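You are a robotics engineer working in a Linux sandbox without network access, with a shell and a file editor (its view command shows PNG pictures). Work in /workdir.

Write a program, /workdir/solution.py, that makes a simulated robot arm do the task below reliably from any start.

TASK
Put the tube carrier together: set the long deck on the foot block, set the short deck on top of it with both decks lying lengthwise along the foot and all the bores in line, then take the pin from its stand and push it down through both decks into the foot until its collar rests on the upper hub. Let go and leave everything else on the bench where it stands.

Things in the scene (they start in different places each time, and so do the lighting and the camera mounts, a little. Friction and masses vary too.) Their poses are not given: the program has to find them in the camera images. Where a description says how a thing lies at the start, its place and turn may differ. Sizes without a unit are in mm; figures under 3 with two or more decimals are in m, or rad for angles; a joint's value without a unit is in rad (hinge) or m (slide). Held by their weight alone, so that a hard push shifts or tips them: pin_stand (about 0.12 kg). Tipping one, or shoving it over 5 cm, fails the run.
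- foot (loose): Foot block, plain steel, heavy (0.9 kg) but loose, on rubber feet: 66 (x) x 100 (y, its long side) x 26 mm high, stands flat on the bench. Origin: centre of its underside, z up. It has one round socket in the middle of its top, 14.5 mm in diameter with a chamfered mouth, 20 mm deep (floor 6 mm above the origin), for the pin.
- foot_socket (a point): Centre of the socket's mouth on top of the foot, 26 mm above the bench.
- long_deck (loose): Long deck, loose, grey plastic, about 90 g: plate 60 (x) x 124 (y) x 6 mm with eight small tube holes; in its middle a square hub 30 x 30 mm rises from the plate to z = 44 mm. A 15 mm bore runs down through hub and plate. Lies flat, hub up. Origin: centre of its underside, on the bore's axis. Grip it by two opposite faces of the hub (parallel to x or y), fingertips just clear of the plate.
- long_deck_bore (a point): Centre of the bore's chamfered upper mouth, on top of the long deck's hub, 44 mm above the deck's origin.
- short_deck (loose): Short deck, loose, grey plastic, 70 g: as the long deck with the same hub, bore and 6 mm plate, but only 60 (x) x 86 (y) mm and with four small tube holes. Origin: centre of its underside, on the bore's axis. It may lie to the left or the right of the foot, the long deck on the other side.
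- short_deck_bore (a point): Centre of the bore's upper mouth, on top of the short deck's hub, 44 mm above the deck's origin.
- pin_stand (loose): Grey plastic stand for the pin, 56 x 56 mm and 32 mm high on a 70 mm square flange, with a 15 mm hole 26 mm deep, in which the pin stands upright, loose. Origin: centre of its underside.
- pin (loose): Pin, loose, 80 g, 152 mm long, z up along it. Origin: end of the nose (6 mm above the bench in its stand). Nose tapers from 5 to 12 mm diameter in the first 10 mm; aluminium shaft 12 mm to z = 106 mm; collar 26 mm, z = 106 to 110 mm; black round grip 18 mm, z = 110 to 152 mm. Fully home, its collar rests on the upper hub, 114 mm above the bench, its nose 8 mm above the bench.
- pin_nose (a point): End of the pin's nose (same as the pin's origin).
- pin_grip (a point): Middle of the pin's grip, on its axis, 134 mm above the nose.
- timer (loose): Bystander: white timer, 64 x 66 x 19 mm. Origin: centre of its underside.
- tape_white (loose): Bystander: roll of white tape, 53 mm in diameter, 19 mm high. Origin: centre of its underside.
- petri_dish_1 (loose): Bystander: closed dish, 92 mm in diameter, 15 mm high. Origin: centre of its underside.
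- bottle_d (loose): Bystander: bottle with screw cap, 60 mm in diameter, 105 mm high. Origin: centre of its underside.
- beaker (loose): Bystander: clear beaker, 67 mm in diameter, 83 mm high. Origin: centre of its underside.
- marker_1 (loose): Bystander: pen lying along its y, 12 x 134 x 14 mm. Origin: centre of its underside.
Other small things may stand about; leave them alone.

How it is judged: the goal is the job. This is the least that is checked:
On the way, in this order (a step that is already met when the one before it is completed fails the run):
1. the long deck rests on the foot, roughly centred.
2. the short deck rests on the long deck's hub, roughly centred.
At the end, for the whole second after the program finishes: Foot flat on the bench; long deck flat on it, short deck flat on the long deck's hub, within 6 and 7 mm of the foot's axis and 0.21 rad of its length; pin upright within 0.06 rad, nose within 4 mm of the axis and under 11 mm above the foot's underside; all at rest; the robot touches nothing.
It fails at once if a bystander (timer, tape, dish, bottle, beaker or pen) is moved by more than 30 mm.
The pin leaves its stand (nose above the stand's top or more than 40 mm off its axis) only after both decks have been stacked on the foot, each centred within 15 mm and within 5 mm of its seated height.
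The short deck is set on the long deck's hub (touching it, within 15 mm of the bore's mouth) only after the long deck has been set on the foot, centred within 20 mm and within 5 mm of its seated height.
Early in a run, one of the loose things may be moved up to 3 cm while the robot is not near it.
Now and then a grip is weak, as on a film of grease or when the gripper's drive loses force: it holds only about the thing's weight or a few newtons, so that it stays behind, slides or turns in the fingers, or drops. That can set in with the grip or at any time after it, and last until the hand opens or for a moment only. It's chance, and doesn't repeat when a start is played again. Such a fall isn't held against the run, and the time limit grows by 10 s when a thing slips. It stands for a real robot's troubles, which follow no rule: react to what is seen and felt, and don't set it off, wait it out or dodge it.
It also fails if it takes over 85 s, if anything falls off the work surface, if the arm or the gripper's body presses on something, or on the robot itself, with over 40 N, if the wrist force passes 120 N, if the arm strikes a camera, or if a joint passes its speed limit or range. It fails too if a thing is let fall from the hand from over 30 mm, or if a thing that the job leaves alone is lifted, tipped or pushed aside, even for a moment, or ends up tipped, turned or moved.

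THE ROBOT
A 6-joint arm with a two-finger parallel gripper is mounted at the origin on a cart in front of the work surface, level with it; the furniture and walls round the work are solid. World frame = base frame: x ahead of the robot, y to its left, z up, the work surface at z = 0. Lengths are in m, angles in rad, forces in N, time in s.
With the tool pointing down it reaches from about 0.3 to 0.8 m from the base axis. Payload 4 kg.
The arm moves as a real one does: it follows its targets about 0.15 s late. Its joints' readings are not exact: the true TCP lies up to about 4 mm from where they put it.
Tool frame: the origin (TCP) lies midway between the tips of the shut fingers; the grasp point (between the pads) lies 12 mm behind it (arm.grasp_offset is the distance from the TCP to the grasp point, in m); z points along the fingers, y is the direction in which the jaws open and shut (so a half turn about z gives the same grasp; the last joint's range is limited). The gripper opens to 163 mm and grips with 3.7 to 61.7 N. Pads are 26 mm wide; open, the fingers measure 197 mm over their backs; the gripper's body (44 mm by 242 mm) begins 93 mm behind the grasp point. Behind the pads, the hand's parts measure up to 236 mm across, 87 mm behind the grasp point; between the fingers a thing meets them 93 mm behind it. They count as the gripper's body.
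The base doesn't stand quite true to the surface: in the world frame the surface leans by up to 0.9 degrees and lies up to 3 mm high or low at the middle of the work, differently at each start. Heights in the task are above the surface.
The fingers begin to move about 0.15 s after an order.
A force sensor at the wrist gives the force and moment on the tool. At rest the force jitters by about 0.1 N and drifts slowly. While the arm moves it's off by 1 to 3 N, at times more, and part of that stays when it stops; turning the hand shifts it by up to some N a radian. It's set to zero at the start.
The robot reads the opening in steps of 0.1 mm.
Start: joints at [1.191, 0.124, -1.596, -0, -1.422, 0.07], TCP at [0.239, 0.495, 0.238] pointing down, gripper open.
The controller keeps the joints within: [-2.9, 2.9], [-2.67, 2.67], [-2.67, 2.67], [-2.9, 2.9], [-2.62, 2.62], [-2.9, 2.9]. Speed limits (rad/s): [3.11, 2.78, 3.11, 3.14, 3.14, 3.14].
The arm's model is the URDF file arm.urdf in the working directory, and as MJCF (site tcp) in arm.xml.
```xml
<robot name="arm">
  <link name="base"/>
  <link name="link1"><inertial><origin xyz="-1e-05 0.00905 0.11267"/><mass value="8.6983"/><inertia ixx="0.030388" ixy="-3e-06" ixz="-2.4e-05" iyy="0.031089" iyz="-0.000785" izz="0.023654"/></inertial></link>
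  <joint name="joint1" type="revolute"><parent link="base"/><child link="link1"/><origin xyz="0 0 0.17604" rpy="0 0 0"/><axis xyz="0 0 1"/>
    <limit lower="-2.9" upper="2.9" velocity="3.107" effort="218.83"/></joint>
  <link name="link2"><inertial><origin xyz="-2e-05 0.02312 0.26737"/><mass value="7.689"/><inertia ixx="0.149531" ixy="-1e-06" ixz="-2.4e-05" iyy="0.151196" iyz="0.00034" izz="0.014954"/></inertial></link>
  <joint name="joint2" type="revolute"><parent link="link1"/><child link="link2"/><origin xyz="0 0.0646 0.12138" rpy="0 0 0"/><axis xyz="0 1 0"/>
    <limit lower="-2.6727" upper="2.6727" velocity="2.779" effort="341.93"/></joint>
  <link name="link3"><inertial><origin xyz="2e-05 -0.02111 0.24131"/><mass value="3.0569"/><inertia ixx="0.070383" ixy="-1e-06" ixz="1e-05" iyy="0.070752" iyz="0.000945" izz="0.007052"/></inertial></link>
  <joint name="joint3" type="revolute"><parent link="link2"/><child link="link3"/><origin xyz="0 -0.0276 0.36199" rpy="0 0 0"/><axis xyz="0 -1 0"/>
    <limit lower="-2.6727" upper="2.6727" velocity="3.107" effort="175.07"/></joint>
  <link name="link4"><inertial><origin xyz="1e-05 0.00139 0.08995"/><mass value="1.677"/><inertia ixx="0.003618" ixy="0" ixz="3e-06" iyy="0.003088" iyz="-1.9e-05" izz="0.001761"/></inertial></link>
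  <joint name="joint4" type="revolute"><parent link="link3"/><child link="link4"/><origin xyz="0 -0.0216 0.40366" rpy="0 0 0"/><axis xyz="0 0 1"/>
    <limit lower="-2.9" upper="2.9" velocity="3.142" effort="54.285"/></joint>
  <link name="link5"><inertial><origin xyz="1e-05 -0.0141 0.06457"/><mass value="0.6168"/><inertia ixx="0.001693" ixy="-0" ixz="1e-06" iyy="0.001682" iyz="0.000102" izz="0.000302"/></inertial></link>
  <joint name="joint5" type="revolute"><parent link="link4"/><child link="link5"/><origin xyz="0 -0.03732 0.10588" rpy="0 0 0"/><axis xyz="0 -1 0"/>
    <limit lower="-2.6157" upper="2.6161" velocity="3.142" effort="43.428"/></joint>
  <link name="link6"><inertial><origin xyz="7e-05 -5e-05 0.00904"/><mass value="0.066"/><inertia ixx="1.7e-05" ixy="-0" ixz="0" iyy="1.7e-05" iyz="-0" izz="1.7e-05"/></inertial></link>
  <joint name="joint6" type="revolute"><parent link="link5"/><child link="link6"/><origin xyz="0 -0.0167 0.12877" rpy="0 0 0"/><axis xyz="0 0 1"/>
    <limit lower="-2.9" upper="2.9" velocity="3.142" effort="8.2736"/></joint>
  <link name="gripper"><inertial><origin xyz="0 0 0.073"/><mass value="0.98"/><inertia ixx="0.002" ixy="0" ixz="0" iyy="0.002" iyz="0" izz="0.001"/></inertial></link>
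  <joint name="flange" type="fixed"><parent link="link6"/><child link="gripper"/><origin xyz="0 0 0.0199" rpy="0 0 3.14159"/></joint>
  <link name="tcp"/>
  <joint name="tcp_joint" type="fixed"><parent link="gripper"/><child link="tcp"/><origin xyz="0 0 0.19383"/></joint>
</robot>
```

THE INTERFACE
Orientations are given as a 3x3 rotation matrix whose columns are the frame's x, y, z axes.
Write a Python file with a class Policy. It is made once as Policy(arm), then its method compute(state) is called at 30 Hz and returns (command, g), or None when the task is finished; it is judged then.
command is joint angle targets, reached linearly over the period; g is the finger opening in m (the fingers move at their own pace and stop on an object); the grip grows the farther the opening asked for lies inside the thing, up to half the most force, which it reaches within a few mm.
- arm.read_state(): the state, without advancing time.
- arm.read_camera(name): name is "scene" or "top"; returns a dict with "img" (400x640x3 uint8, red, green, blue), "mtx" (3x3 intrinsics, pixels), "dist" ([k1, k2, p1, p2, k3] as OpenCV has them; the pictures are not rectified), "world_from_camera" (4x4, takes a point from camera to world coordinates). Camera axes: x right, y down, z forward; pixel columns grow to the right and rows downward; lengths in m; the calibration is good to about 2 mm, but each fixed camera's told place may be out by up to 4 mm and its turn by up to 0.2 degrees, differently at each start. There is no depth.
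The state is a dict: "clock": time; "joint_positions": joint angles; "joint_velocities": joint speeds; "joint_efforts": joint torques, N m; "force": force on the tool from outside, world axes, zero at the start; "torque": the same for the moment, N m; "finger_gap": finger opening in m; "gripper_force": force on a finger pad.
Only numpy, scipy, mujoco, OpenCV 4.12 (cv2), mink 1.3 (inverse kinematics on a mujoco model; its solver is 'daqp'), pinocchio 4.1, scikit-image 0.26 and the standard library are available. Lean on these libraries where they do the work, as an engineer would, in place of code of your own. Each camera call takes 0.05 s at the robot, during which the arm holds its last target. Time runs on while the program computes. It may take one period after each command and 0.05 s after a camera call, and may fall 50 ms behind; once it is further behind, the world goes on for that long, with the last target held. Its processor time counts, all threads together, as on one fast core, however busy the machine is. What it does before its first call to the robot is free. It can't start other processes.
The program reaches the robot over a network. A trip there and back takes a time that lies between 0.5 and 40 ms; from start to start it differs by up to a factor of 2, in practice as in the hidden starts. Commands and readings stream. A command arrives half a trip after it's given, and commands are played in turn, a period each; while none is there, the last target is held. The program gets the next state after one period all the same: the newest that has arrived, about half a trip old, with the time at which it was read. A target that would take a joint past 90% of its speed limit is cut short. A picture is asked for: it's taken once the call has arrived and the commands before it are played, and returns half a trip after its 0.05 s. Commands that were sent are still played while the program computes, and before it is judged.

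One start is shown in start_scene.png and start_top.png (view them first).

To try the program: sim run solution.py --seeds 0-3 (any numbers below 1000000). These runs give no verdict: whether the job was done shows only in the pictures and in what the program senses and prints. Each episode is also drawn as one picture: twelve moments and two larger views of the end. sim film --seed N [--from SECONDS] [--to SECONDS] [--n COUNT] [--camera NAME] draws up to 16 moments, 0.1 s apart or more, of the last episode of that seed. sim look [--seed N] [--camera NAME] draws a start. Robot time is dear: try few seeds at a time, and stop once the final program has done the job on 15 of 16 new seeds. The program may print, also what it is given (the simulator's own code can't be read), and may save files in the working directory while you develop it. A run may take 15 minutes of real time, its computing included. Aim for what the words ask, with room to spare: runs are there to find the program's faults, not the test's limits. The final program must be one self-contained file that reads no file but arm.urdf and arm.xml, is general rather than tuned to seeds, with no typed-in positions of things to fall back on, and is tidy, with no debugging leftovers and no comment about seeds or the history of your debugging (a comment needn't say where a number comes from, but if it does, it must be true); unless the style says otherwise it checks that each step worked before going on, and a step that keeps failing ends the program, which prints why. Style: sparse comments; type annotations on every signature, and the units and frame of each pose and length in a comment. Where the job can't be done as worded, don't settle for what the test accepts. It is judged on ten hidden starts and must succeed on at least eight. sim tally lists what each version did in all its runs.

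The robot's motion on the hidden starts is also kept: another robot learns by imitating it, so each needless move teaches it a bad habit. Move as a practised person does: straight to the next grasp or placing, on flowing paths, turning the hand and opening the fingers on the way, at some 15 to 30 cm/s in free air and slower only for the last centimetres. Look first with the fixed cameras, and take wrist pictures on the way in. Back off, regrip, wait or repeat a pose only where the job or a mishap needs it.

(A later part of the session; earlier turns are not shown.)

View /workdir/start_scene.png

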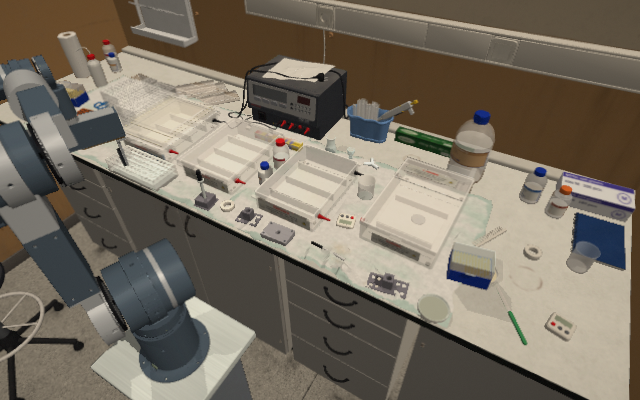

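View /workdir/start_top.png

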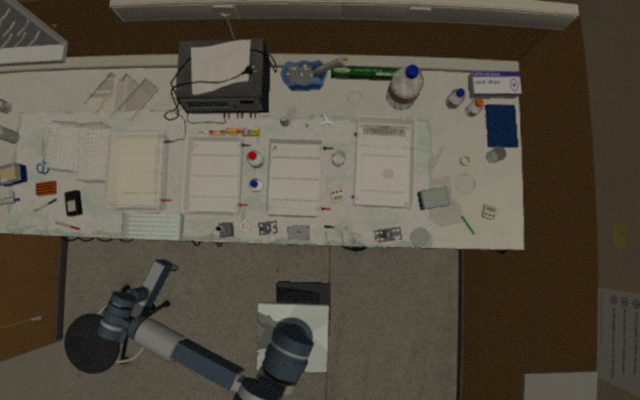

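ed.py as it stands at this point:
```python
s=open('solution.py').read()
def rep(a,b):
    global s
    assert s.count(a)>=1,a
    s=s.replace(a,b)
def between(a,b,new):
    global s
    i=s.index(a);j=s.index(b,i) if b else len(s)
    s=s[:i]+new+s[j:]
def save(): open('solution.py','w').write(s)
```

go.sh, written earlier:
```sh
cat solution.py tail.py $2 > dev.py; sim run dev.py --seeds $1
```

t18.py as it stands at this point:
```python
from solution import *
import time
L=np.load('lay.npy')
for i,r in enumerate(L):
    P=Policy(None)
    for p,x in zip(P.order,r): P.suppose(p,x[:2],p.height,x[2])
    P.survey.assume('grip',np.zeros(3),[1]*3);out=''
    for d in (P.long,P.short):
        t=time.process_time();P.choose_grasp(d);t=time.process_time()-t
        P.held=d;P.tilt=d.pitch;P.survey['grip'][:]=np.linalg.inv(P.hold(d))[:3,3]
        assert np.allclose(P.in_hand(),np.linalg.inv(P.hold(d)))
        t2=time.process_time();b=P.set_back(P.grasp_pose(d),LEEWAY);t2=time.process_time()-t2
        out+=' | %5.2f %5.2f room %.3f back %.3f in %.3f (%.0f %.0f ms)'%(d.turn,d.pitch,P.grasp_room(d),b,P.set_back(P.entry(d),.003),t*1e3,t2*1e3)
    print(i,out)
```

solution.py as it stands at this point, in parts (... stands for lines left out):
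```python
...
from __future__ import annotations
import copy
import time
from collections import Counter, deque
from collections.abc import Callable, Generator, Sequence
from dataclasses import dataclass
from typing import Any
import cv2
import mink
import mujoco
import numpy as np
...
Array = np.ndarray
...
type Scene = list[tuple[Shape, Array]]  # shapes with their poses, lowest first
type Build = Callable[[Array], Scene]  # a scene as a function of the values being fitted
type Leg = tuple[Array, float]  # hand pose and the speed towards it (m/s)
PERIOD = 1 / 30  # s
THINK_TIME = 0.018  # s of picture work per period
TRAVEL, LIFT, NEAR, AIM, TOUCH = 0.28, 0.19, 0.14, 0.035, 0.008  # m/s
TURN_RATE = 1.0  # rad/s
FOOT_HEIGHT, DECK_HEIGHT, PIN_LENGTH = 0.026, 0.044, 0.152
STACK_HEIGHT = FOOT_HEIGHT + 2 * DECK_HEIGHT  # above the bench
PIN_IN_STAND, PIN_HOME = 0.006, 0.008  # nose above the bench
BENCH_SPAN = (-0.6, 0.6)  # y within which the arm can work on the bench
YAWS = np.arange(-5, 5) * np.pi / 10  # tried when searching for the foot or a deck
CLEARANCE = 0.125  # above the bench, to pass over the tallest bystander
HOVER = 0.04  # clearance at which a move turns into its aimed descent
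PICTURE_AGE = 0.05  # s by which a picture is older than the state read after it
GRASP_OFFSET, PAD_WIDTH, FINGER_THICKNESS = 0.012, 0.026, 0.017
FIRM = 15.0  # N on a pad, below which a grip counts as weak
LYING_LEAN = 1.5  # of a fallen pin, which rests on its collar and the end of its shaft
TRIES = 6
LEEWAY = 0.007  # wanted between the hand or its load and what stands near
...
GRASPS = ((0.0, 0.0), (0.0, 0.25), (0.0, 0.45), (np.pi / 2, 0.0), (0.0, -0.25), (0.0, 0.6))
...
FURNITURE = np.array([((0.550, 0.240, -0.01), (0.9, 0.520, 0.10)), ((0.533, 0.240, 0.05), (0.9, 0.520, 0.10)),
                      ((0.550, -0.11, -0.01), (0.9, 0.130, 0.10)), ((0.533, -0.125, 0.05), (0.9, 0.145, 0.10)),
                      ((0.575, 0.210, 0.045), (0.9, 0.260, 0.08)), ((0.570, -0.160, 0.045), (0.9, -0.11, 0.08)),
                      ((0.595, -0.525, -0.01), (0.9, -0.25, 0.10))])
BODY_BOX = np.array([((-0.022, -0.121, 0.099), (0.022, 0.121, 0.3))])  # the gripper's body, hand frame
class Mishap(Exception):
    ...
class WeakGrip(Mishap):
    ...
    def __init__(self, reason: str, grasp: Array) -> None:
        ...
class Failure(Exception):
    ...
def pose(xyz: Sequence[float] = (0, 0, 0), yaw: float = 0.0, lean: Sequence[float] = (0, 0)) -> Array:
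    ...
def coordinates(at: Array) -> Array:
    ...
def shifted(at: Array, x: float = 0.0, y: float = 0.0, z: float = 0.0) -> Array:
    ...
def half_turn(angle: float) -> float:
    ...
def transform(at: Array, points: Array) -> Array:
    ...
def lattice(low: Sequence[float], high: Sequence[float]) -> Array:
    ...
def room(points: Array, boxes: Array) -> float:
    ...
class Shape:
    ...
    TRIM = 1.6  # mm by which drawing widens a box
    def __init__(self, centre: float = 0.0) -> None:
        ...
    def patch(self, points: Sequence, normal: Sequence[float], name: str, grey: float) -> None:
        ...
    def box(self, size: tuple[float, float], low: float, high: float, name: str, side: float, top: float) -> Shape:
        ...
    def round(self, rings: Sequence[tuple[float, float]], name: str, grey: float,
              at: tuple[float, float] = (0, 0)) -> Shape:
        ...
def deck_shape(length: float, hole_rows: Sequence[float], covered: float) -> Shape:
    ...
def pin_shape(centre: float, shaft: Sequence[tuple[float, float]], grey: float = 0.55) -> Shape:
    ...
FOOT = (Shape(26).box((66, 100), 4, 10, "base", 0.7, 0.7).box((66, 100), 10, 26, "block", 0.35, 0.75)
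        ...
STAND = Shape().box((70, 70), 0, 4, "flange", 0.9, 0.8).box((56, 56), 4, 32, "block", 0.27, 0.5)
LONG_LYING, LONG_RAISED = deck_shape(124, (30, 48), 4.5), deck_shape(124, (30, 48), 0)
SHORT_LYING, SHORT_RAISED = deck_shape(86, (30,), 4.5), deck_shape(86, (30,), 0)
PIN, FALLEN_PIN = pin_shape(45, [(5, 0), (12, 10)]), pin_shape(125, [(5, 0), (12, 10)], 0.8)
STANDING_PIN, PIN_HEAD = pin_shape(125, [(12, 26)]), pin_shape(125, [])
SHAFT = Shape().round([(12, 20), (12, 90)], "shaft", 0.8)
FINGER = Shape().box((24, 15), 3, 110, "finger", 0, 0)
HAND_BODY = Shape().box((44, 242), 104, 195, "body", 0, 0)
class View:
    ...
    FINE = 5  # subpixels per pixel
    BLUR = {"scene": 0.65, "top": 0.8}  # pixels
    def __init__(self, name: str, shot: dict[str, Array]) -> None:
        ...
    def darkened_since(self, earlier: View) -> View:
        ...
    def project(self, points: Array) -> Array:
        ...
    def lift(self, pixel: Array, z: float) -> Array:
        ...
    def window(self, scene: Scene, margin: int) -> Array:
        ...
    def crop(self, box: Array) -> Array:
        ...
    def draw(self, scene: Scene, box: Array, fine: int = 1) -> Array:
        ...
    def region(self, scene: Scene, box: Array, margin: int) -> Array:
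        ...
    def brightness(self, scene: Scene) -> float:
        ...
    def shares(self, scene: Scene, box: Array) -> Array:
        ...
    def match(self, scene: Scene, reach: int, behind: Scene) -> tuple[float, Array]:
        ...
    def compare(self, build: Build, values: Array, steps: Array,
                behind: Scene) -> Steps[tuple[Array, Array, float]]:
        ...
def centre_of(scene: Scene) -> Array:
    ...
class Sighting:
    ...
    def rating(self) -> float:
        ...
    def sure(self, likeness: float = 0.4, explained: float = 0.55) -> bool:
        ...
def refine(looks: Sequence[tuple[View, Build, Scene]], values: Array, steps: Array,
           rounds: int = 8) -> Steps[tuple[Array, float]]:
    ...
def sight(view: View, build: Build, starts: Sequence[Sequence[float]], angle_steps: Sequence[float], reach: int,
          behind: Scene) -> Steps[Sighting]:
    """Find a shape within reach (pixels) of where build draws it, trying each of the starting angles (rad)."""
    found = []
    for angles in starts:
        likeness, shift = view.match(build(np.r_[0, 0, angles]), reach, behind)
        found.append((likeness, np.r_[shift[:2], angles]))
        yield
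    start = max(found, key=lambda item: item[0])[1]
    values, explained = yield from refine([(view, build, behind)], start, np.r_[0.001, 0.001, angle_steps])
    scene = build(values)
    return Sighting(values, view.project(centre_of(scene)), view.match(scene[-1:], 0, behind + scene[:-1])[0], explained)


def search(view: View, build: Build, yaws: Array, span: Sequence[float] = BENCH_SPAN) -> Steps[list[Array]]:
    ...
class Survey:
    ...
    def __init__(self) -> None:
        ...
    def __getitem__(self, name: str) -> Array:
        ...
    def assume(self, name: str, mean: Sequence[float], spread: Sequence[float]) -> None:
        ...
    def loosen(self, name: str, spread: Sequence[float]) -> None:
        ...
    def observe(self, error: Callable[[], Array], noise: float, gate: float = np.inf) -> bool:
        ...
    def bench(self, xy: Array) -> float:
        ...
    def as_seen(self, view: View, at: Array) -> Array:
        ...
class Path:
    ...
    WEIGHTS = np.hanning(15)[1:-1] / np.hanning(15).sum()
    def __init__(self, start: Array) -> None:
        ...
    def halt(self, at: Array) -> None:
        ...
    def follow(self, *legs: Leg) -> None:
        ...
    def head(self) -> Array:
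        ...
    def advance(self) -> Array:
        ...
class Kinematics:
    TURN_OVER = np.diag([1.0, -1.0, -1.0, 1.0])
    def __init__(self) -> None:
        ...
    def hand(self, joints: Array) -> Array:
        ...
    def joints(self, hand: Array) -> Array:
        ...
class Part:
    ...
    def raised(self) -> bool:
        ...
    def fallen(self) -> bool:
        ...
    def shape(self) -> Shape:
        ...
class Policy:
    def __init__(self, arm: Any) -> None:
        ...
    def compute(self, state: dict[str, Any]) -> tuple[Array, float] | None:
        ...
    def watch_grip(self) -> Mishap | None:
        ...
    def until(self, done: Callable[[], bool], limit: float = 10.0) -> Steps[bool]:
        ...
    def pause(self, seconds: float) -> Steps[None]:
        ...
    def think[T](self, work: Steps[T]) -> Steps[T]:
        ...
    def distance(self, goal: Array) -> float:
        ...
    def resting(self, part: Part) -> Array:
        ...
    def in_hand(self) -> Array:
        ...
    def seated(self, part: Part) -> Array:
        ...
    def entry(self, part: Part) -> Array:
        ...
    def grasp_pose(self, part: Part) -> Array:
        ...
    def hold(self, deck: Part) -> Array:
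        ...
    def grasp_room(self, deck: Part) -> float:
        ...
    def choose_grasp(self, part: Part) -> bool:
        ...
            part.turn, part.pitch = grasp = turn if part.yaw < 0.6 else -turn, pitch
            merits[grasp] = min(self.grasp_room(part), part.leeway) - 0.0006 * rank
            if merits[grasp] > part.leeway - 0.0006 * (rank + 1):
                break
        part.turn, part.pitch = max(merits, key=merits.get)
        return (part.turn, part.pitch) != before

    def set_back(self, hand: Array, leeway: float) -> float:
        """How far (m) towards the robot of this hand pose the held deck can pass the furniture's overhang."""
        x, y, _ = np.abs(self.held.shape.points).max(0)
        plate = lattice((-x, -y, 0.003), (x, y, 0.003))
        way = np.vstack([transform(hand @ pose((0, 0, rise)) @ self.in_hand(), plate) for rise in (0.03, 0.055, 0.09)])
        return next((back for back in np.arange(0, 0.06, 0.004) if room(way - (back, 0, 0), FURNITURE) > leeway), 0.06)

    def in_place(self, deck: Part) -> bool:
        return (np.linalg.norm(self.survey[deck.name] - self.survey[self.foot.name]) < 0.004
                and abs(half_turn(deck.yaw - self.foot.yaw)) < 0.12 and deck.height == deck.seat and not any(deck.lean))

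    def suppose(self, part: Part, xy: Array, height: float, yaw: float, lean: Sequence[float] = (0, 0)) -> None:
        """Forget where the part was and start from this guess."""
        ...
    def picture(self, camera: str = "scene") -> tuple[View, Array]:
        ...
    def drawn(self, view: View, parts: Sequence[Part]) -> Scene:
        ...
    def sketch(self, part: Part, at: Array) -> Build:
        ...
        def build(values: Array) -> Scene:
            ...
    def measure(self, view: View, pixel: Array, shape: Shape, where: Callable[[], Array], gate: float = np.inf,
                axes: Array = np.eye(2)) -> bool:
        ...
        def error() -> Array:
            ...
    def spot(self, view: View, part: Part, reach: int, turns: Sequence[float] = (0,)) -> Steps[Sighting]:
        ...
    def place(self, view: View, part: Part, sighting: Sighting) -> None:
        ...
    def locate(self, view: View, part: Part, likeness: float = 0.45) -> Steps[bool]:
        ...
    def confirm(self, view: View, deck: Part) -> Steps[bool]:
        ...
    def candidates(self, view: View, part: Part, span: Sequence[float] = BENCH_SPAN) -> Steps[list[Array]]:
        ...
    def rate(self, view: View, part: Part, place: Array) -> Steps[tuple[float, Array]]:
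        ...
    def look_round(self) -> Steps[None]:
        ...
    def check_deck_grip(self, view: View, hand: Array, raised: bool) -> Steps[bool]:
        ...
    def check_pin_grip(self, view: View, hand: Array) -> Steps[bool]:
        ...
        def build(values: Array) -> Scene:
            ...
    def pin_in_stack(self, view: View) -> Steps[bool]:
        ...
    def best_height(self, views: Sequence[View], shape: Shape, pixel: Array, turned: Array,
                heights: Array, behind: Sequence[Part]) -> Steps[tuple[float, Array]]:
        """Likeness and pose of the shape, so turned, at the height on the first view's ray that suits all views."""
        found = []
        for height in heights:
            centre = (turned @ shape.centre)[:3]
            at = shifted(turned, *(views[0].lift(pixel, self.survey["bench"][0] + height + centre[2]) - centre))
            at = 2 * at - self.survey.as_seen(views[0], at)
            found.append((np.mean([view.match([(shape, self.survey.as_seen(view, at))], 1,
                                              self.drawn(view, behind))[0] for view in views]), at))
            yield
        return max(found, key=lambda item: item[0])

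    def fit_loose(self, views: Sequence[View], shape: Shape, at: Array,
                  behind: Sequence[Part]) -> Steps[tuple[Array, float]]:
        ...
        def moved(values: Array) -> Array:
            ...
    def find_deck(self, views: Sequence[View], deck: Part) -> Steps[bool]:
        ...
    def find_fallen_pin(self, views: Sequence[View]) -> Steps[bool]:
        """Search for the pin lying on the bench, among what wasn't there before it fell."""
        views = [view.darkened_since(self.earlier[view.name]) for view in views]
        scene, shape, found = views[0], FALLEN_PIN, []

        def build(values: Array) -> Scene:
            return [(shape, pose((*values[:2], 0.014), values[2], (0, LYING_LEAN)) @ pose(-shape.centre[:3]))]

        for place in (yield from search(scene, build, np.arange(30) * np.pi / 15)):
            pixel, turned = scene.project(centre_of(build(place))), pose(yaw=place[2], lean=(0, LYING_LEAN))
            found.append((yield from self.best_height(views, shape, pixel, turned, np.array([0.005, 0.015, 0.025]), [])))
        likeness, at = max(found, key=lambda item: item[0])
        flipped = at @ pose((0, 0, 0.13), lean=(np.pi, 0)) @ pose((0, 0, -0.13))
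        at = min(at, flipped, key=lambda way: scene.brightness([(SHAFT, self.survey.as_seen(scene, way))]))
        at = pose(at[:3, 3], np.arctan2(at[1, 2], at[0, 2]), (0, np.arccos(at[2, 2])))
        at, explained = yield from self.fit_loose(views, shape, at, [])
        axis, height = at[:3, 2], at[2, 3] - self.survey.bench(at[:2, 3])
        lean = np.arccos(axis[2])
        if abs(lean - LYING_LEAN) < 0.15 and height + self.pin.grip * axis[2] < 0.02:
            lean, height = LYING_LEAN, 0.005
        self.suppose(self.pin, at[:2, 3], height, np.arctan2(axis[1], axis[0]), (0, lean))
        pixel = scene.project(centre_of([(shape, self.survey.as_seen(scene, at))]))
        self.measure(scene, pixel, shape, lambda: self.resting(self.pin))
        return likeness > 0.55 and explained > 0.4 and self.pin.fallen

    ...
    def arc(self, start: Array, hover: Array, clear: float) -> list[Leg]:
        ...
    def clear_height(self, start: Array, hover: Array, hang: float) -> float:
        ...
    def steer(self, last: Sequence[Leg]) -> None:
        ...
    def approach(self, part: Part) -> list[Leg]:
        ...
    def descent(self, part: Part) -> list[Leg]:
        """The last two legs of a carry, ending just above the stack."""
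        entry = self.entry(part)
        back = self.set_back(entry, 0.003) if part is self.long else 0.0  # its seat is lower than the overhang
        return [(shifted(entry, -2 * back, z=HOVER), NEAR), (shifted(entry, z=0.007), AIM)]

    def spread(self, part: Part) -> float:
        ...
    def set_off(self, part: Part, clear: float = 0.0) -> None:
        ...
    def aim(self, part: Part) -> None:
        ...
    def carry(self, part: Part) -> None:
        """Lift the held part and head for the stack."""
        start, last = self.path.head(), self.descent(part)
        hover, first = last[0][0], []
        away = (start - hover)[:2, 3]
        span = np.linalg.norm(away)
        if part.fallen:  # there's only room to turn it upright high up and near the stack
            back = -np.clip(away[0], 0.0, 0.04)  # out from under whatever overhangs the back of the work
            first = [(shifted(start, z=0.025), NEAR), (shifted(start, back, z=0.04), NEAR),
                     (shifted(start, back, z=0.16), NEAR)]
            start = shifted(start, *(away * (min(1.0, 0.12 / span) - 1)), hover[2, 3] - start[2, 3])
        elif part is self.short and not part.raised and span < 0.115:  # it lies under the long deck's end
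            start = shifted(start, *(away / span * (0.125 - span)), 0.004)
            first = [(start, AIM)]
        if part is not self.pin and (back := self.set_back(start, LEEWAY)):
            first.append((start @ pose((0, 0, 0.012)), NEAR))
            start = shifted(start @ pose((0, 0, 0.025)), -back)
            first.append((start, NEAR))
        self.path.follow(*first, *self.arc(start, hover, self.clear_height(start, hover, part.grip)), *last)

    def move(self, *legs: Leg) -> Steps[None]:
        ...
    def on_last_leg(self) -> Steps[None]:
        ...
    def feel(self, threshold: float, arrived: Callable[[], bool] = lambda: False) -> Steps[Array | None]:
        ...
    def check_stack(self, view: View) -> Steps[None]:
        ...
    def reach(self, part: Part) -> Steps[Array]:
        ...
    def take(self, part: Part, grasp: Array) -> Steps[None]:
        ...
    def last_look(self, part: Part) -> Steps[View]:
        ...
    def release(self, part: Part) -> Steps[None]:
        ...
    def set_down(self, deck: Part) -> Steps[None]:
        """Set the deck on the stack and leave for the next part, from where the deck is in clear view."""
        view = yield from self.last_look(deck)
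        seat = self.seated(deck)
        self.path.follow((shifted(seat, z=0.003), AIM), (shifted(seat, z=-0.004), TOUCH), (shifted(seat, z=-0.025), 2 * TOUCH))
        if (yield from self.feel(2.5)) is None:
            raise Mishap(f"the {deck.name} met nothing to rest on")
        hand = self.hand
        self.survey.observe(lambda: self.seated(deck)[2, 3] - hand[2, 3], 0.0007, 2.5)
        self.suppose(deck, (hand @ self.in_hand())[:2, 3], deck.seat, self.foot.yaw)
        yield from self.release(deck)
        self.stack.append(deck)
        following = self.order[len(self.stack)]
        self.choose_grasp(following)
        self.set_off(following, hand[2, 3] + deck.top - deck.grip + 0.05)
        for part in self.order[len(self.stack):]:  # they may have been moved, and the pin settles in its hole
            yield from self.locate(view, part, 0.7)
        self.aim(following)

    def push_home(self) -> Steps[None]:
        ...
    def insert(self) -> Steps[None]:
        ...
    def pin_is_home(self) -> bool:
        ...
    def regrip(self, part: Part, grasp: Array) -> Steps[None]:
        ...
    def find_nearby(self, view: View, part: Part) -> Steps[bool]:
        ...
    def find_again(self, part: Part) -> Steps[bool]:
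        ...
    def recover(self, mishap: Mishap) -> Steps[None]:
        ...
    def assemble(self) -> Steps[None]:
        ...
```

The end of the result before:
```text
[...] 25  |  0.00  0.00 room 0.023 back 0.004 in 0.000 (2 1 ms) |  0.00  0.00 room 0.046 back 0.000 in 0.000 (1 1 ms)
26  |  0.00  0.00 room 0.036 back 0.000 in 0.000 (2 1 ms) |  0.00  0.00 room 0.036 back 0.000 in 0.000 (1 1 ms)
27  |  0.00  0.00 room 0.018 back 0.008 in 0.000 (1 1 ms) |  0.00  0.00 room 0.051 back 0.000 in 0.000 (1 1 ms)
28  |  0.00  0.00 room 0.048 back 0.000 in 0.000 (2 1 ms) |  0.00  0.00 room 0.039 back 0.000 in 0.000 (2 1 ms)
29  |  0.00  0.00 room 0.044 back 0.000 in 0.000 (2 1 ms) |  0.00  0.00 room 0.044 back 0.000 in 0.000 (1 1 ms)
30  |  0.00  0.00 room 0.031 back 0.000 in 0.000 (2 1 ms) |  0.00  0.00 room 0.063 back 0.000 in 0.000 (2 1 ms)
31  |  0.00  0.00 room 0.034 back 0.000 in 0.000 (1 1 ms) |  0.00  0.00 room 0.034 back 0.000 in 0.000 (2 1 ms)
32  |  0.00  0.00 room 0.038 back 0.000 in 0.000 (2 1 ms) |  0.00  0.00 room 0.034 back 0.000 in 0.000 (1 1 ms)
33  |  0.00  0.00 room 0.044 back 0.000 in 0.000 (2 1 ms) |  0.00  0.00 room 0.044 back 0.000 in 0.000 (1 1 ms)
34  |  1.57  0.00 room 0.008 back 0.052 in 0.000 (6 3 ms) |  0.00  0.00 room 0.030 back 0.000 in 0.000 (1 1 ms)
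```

```bash
cd /workdir && cat > e2.py <<'E'
from ed import *
between('    def set_back(','    def in_place','''    def sidestep(self, hand: Array, leeway: float) -> Array:
        """The least level shift (m) of this hand pose from which the held deck can rise past the furniture."""
        x, y, _ = np.abs(self.held.shape.points).max(0)
        rim = np.vstack([lattice((x, -y, 0), (x, y, 0))] + [lattice((-x, end, 0), (x, end, 0)) for end in (-y, y)])
        way = np.vstack([transform(hand @ pose((0, 0, rise)) @ self.in_hand(), rim) for rise in (0.03, 0.06, 0.09)])
        shifts = sorted(lattice((-0.12, -0.05, 0), (0, 0.05, 0)) / 2, key=lambda shift: shift @ shift)
        return next((shift for shift in shifts if room(way + shift, FURNITURE) > leeway), shifts[0])

''')
rep('''        back = self.set_back(entry, 0.003) if part is self.long else 0.0  # its seat is lower than the overhang
        return [(shifted(entry, -2 * back, z=HOVER), NEAR)''','''        aside = self.sidestep(entry, 0.003) if part is self.long else np.zeros(3)  # its seat is below the overhang
        return [(shifted(entry, *2 * aside[:2], HOVER), NEAR)''')
between('''        if part is not self.pin and (back :=''','''        self.path.follow(*first''','''        if part is not self.pin and (aside := self.sidestep(start, 0.005)).any():
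            first.append((start @ pose((0, 0, 0.02)), NEAR))
            start = shifted(start @ pose((0, 0, 0.03)), *aside)
            first.append((start, NEAR))
''')
rep('''    return Sighting(values, view.project(centre_of(scene)), view.match(scene[-1:], 0, behind + scene[:-1])[0], explained)
''','''    likeness, _ = view.match(scene[-1:], 0, behind + scene[:-1])
    return Sighting(values, view.project(centre_of(scene)), likeness, explained)
''')
rep('''        for place in (yield from search(scene, build, np.arange(30) * np.pi / 15)):
''','''        heights = np.array([0.005, 0.015, 0.025])
        for place in (yield from search(scene, build, np.arange(30) * np.pi / 15)):
''')
rep("turned, np.array([0.005, 0.015, 0.025]), [])","turned, heights, [])")
rep('''        self.path.follow((shifted(seat, z=0.003), AIM), (shifted(seat, z=-0.004), TOUCH), (shifted(seat, z=-0.025), 2 * TOUCH))
''','''        course = (0.003, AIM), (-0.004, TOUCH), (-0.025, 2 * TOUCH)
        self.path.follow(*((shifted(seat, z=z), speed) for z, speed in course))
''')
rep('''
                heights: Array, behind''','''
                    heights: Array, behind''')
save()
E
python e2.py; sed -i 's/P.set_back(P.grasp_pose(d),LEEWAY)/P.sidestep(P.grasp_pose(d),.005)[:2].round(3)/; s/P.set_back(P.entry(d),.003)/P.sidestep(P.entry(d),.003)[:2].round(3)/; s/back %.3f in %.3f/back %s in %s/' t18.py; python t18.py | grep -E -- '-0\.0|1\.57|0\.45'; awk 'length>120{print FILENAME": "FNR}' solution.py; sh go.sh 117 | grep -v obs;  sh go.sh 101 | grep -v obs
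```

```text
3  |  0.00  0.00 room 0.021 back [-0.01  0.  ] in [0. 0.] (1 2 ms) |  0.00  0.00 room 0.027 back [0. 0.] in [0. 0.] (1 1 ms)
5  |  0.00  0.00 room 0.011 back [-0.015  0.   ] in [0. 0.] (1 2 ms) |  0.00  0.00 room 0.044 back [0. 0.] in [0. 0.] (1 1 ms)
6  |  0.00  0.00 room 0.021 back [0. 0.] in [-0.005  0.   ] (1 1 ms) |  0.00  0.00 room 0.017 back [-0.005  0.   ] in [0. 0.] (1 1 ms)
7  |  0.00  0.00 room 0.038 back [0. 0.] in [0. 0.] (2 1 ms) |  0.00  0.00 room 0.017 back [-0.005  0.   ] in [0. 0.] (1 1 ms)
11  |  0.00  0.00 room 0.017 back [0. 0.] in [-0.01  0.  ] (1 1 ms) |  1.57  0.00 room 0.007 back [-0.035  0.   ] in [0. 0.] (5 4 ms)
16  |  0.00  0.00 room 0.043 back [0. 0.] in [0. 0.] (2 2 ms) |  0.00  0.45 room 0.009 back [0. 0.] in [0. 0.] (6 2 ms)
22  |  0.00  0.00 room 0.034 back [0. 0.] in [0. 0.] (2 2 ms) |  0.00  0.00 room 0.015 back [-0.01  0.  ] in [0. 0.] (2 2 ms)
24  |  0.00  0.00 room 0.019 back [-0.01  0.  ] in [0. 0.] (1 2 ms) |  0.00  0.00 room 0.036 back [0. 0.] in [0. 0.] (2 2 ms)
34  |  1.57  0.00 room 0.008 back [-0.02 -0.02] in [0. 0.] (8 7 ms) |  0.00  0.00 room 0.030 back [0. 0.] in [0. 0.] (2 2 ms)
seed 117: ran (33.91 s)
  peaks (forces smoothed over 0.04 s; joint_speed as a share of its limit): {'wrist_N': 43.26, 'joint_speed': 0.42}
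  printed:
    2.31 top LONG_LYING [5.7  5.34 5.88] 0.91 0.85
    2.51 top SHORT_LYING [  4.51   2.13 731.58] 0.91 0.84
    2.58 scene LONG_LYING [ 0.07 -0.06  0.34] 0.94 0.90
    2.64 top LONG_LYING [5.65 5.45 4.55] 0.91 0.85
    2.67 scene SHORT_LYING [5.14 2.25 2.79] 0.71 0.86
    2.74 top SHORT_LYING [-2.49 -2.4  -5.17] 0.91 0.84
    2.98 scene STANDING_PIN [-1.28 -2.17 31.96  9.32 -8.35] 0.88 0.87
    3.14 top STANDING_PIN [-1.97 -2.16 32.48 20.22  2.91] 0.89 0.85
    3.21 scene FOOT [ 2.21  1.57 -2.07] 0.73 0.83
    5.28 scene LONG_LYING [ 0.11 -0.09 -0.61] 0.93 0.87
    6.77 scene LONG_LYING [-0.17 -0.18] 0.94 0.87
    6.87 scene FOOT [0.9  0.46 0.31] 0.57 0.58
    8.89 scene FOOT [-0.9   0.79 17.32] 0.74 0.84
    8.93 scene LONG_RAISED [0.17 0.42] 0.69 0.88
    10.62 scene SHORT_LYING [ -1.13 -15.51 -18.39] 0.57 0.69
    10.82 scene STANDING_PIN [ -1.54  -1.35  10.34  36.68 -60.47] 0.84 0.79
    13.16 scene SHORT_LYING [ -2.25 -17.32 -30.36] 0.57 0.70
    13.26 scene LONG_RAISED [-0.28  0.43  5.73] 0.83 0.91
    13.43 scene LONG_RAISED [  -3.71    6.14 1638.24] 0.59 0.45
       PLACE long deck [0.5  0.35] 0.006
    14.65 scene SHORT_LYING [10.97 -6.14] 0.44 0.39
    17.38 scene SHORT_RAISED [-0.68  2.  ] 0.70 0.68
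    18.72 scene STANDING_PIN [  0.1    0.07  11.09  30.43 -57.02] 0.84 0.80
    21.74 scene STANDING_PIN [  1.52   1.97  -5.02  41.07 -64.15] 0.85 0.87
    21.94 scene SHORT_RAISED [  1.8    1.25 -18.73] 0.85 0.89
    22.11 scene SHORT_RAISED [  -0.25    9.17 1499.39] 0.67 0.76
       PLACE short deck [1.32 0.9 ] -0.019
    26.50 scene PIN [ 3.84  0.   24.58] 0.84 0.74
    32.60 scene PIN_HEAD [ 0.28 -0.24] 0.92 0.90
    The carrier is assembled
    weak at [26.93 31.2 ]
    END 32.6 bench [-0.16  0.3   6.58]
    data/r_-0.2572_-0.6211.pkl
seed 117 drawn, picture: /workdir/pics/film_52_117.png
1 run
seed 101: ran (32.91 s)
  peaks (forces smoothed over 0.04 s; joint_speed as a share of its limit): {'wrist_N': 18.56, 'joint_speed': 0.25}
  printed:
    2.31 scene FOOT [ 4.85  3.19 54.85] 0.43 0.51
    2.61 scene FOOT [ -1.83  -1.7  -42.05] 0.40 0.39
    2.88 top LONG_LYING [  3.01  -2.85 -13.18] 0.93 0.88
    3.08 top SHORT_LYING [ 8.18  1.38 -6.42] 0.95 0.88
    3.11 scene LONG_LYING [-0.03  0.01  0.59] 0.96 0.93
    3.17 top LONG_LYING [  3.05  -2.82 -13.68] 0.93 0.88
    3.24 scene SHORT_LYING [ 1.27 -0.94  3.33] 0.95 0.89
    3.31 top SHORT_LYING [ 5.64  4.13 -7.98] 0.95 0.88
    3.54 scene STANDING_PIN [  7.25   3.52 -99.21  15.22 -17.89] 0.71 0.80
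    3.67 top STANDING_PIN [ -0.92  -0.81 -49.83   6.08 -11.3 ] 0.86 0.84
    3.77 scene FOOT [ 3.52  0.61 -0.69] 0.79 0.83
    5.97 scene LONG_LYING [-22.8  -16.03  -4.1 ] 0.94 0.83
    7.70 scene LONG_LYING [0.01 3.55] 0.95 0.88
    7.73 scene FOOT [ 0.   -0.01 -0.34] 0.77 0.82
    10.73 scene FOOT [ 5.08  3.23 13.67] 0.78 0.87
    10.80 scene LONG_RAISED [1.08 3.83] 0.81 0.75
    12.37 scene SHORT_LYING [ 0.01  0.01 -0.7 ] 0.95 0.89
    12.63 scene STANDING_PIN [ 0.14 -0.08 22.45 73.05  4.53] 0.76 0.82
    14.49 scene SHORT_LYING [-0.12 -0.26 -1.6 ] 0.95 0.90
    14.59 scene LONG_RAISED [ 0.24 -1.24 14.19] 0.87 0.90
    14.72 scene LONG_RAISED [  -3.65   -1.19 1687.62] 0.15 0.49
       PLACE long deck [ 0.23 -0.95] 0.014
    15.99 scene SHORT_LYING [ 1.15 -2.09] 0.93 0.87
    18.22 scene SHORT_RAISED [1.36 0.32] 0.82 0.83
    20.18 scene STANDING_PIN [  0.26   0.66 -44.31  78.56  -8.39] -0.17 0.70
    22.62 scene STANDING_PIN [ -0.4   -0.5  -19.31  87.24  -1.74] 0.81 0.83
    22.72 scene SHORT_RAISED [-1.04 -0.61 17.54] 0.53 0.84
    22.88 scene SHORT_RAISED [  -1.24    0.43 1552.36] 0.33 0.69
       PLACE short deck [-1.36 -0.83] 0.018
    26.77 scene PIN [ 0.21 -0.   15.55] 0.62 0.76
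    31.60 scene PIN_HEAD [0.94 1.6 ] 0.68 0.79
    The carrier is assembled
    weak at None
    END 31.6 bench [ 0.27  2.06 -6.63]
    data/r_-0.2547_-0.5979.pkl
seed 101 drawn, picture: /workdir/pics/film_53_101.png
1 run
```

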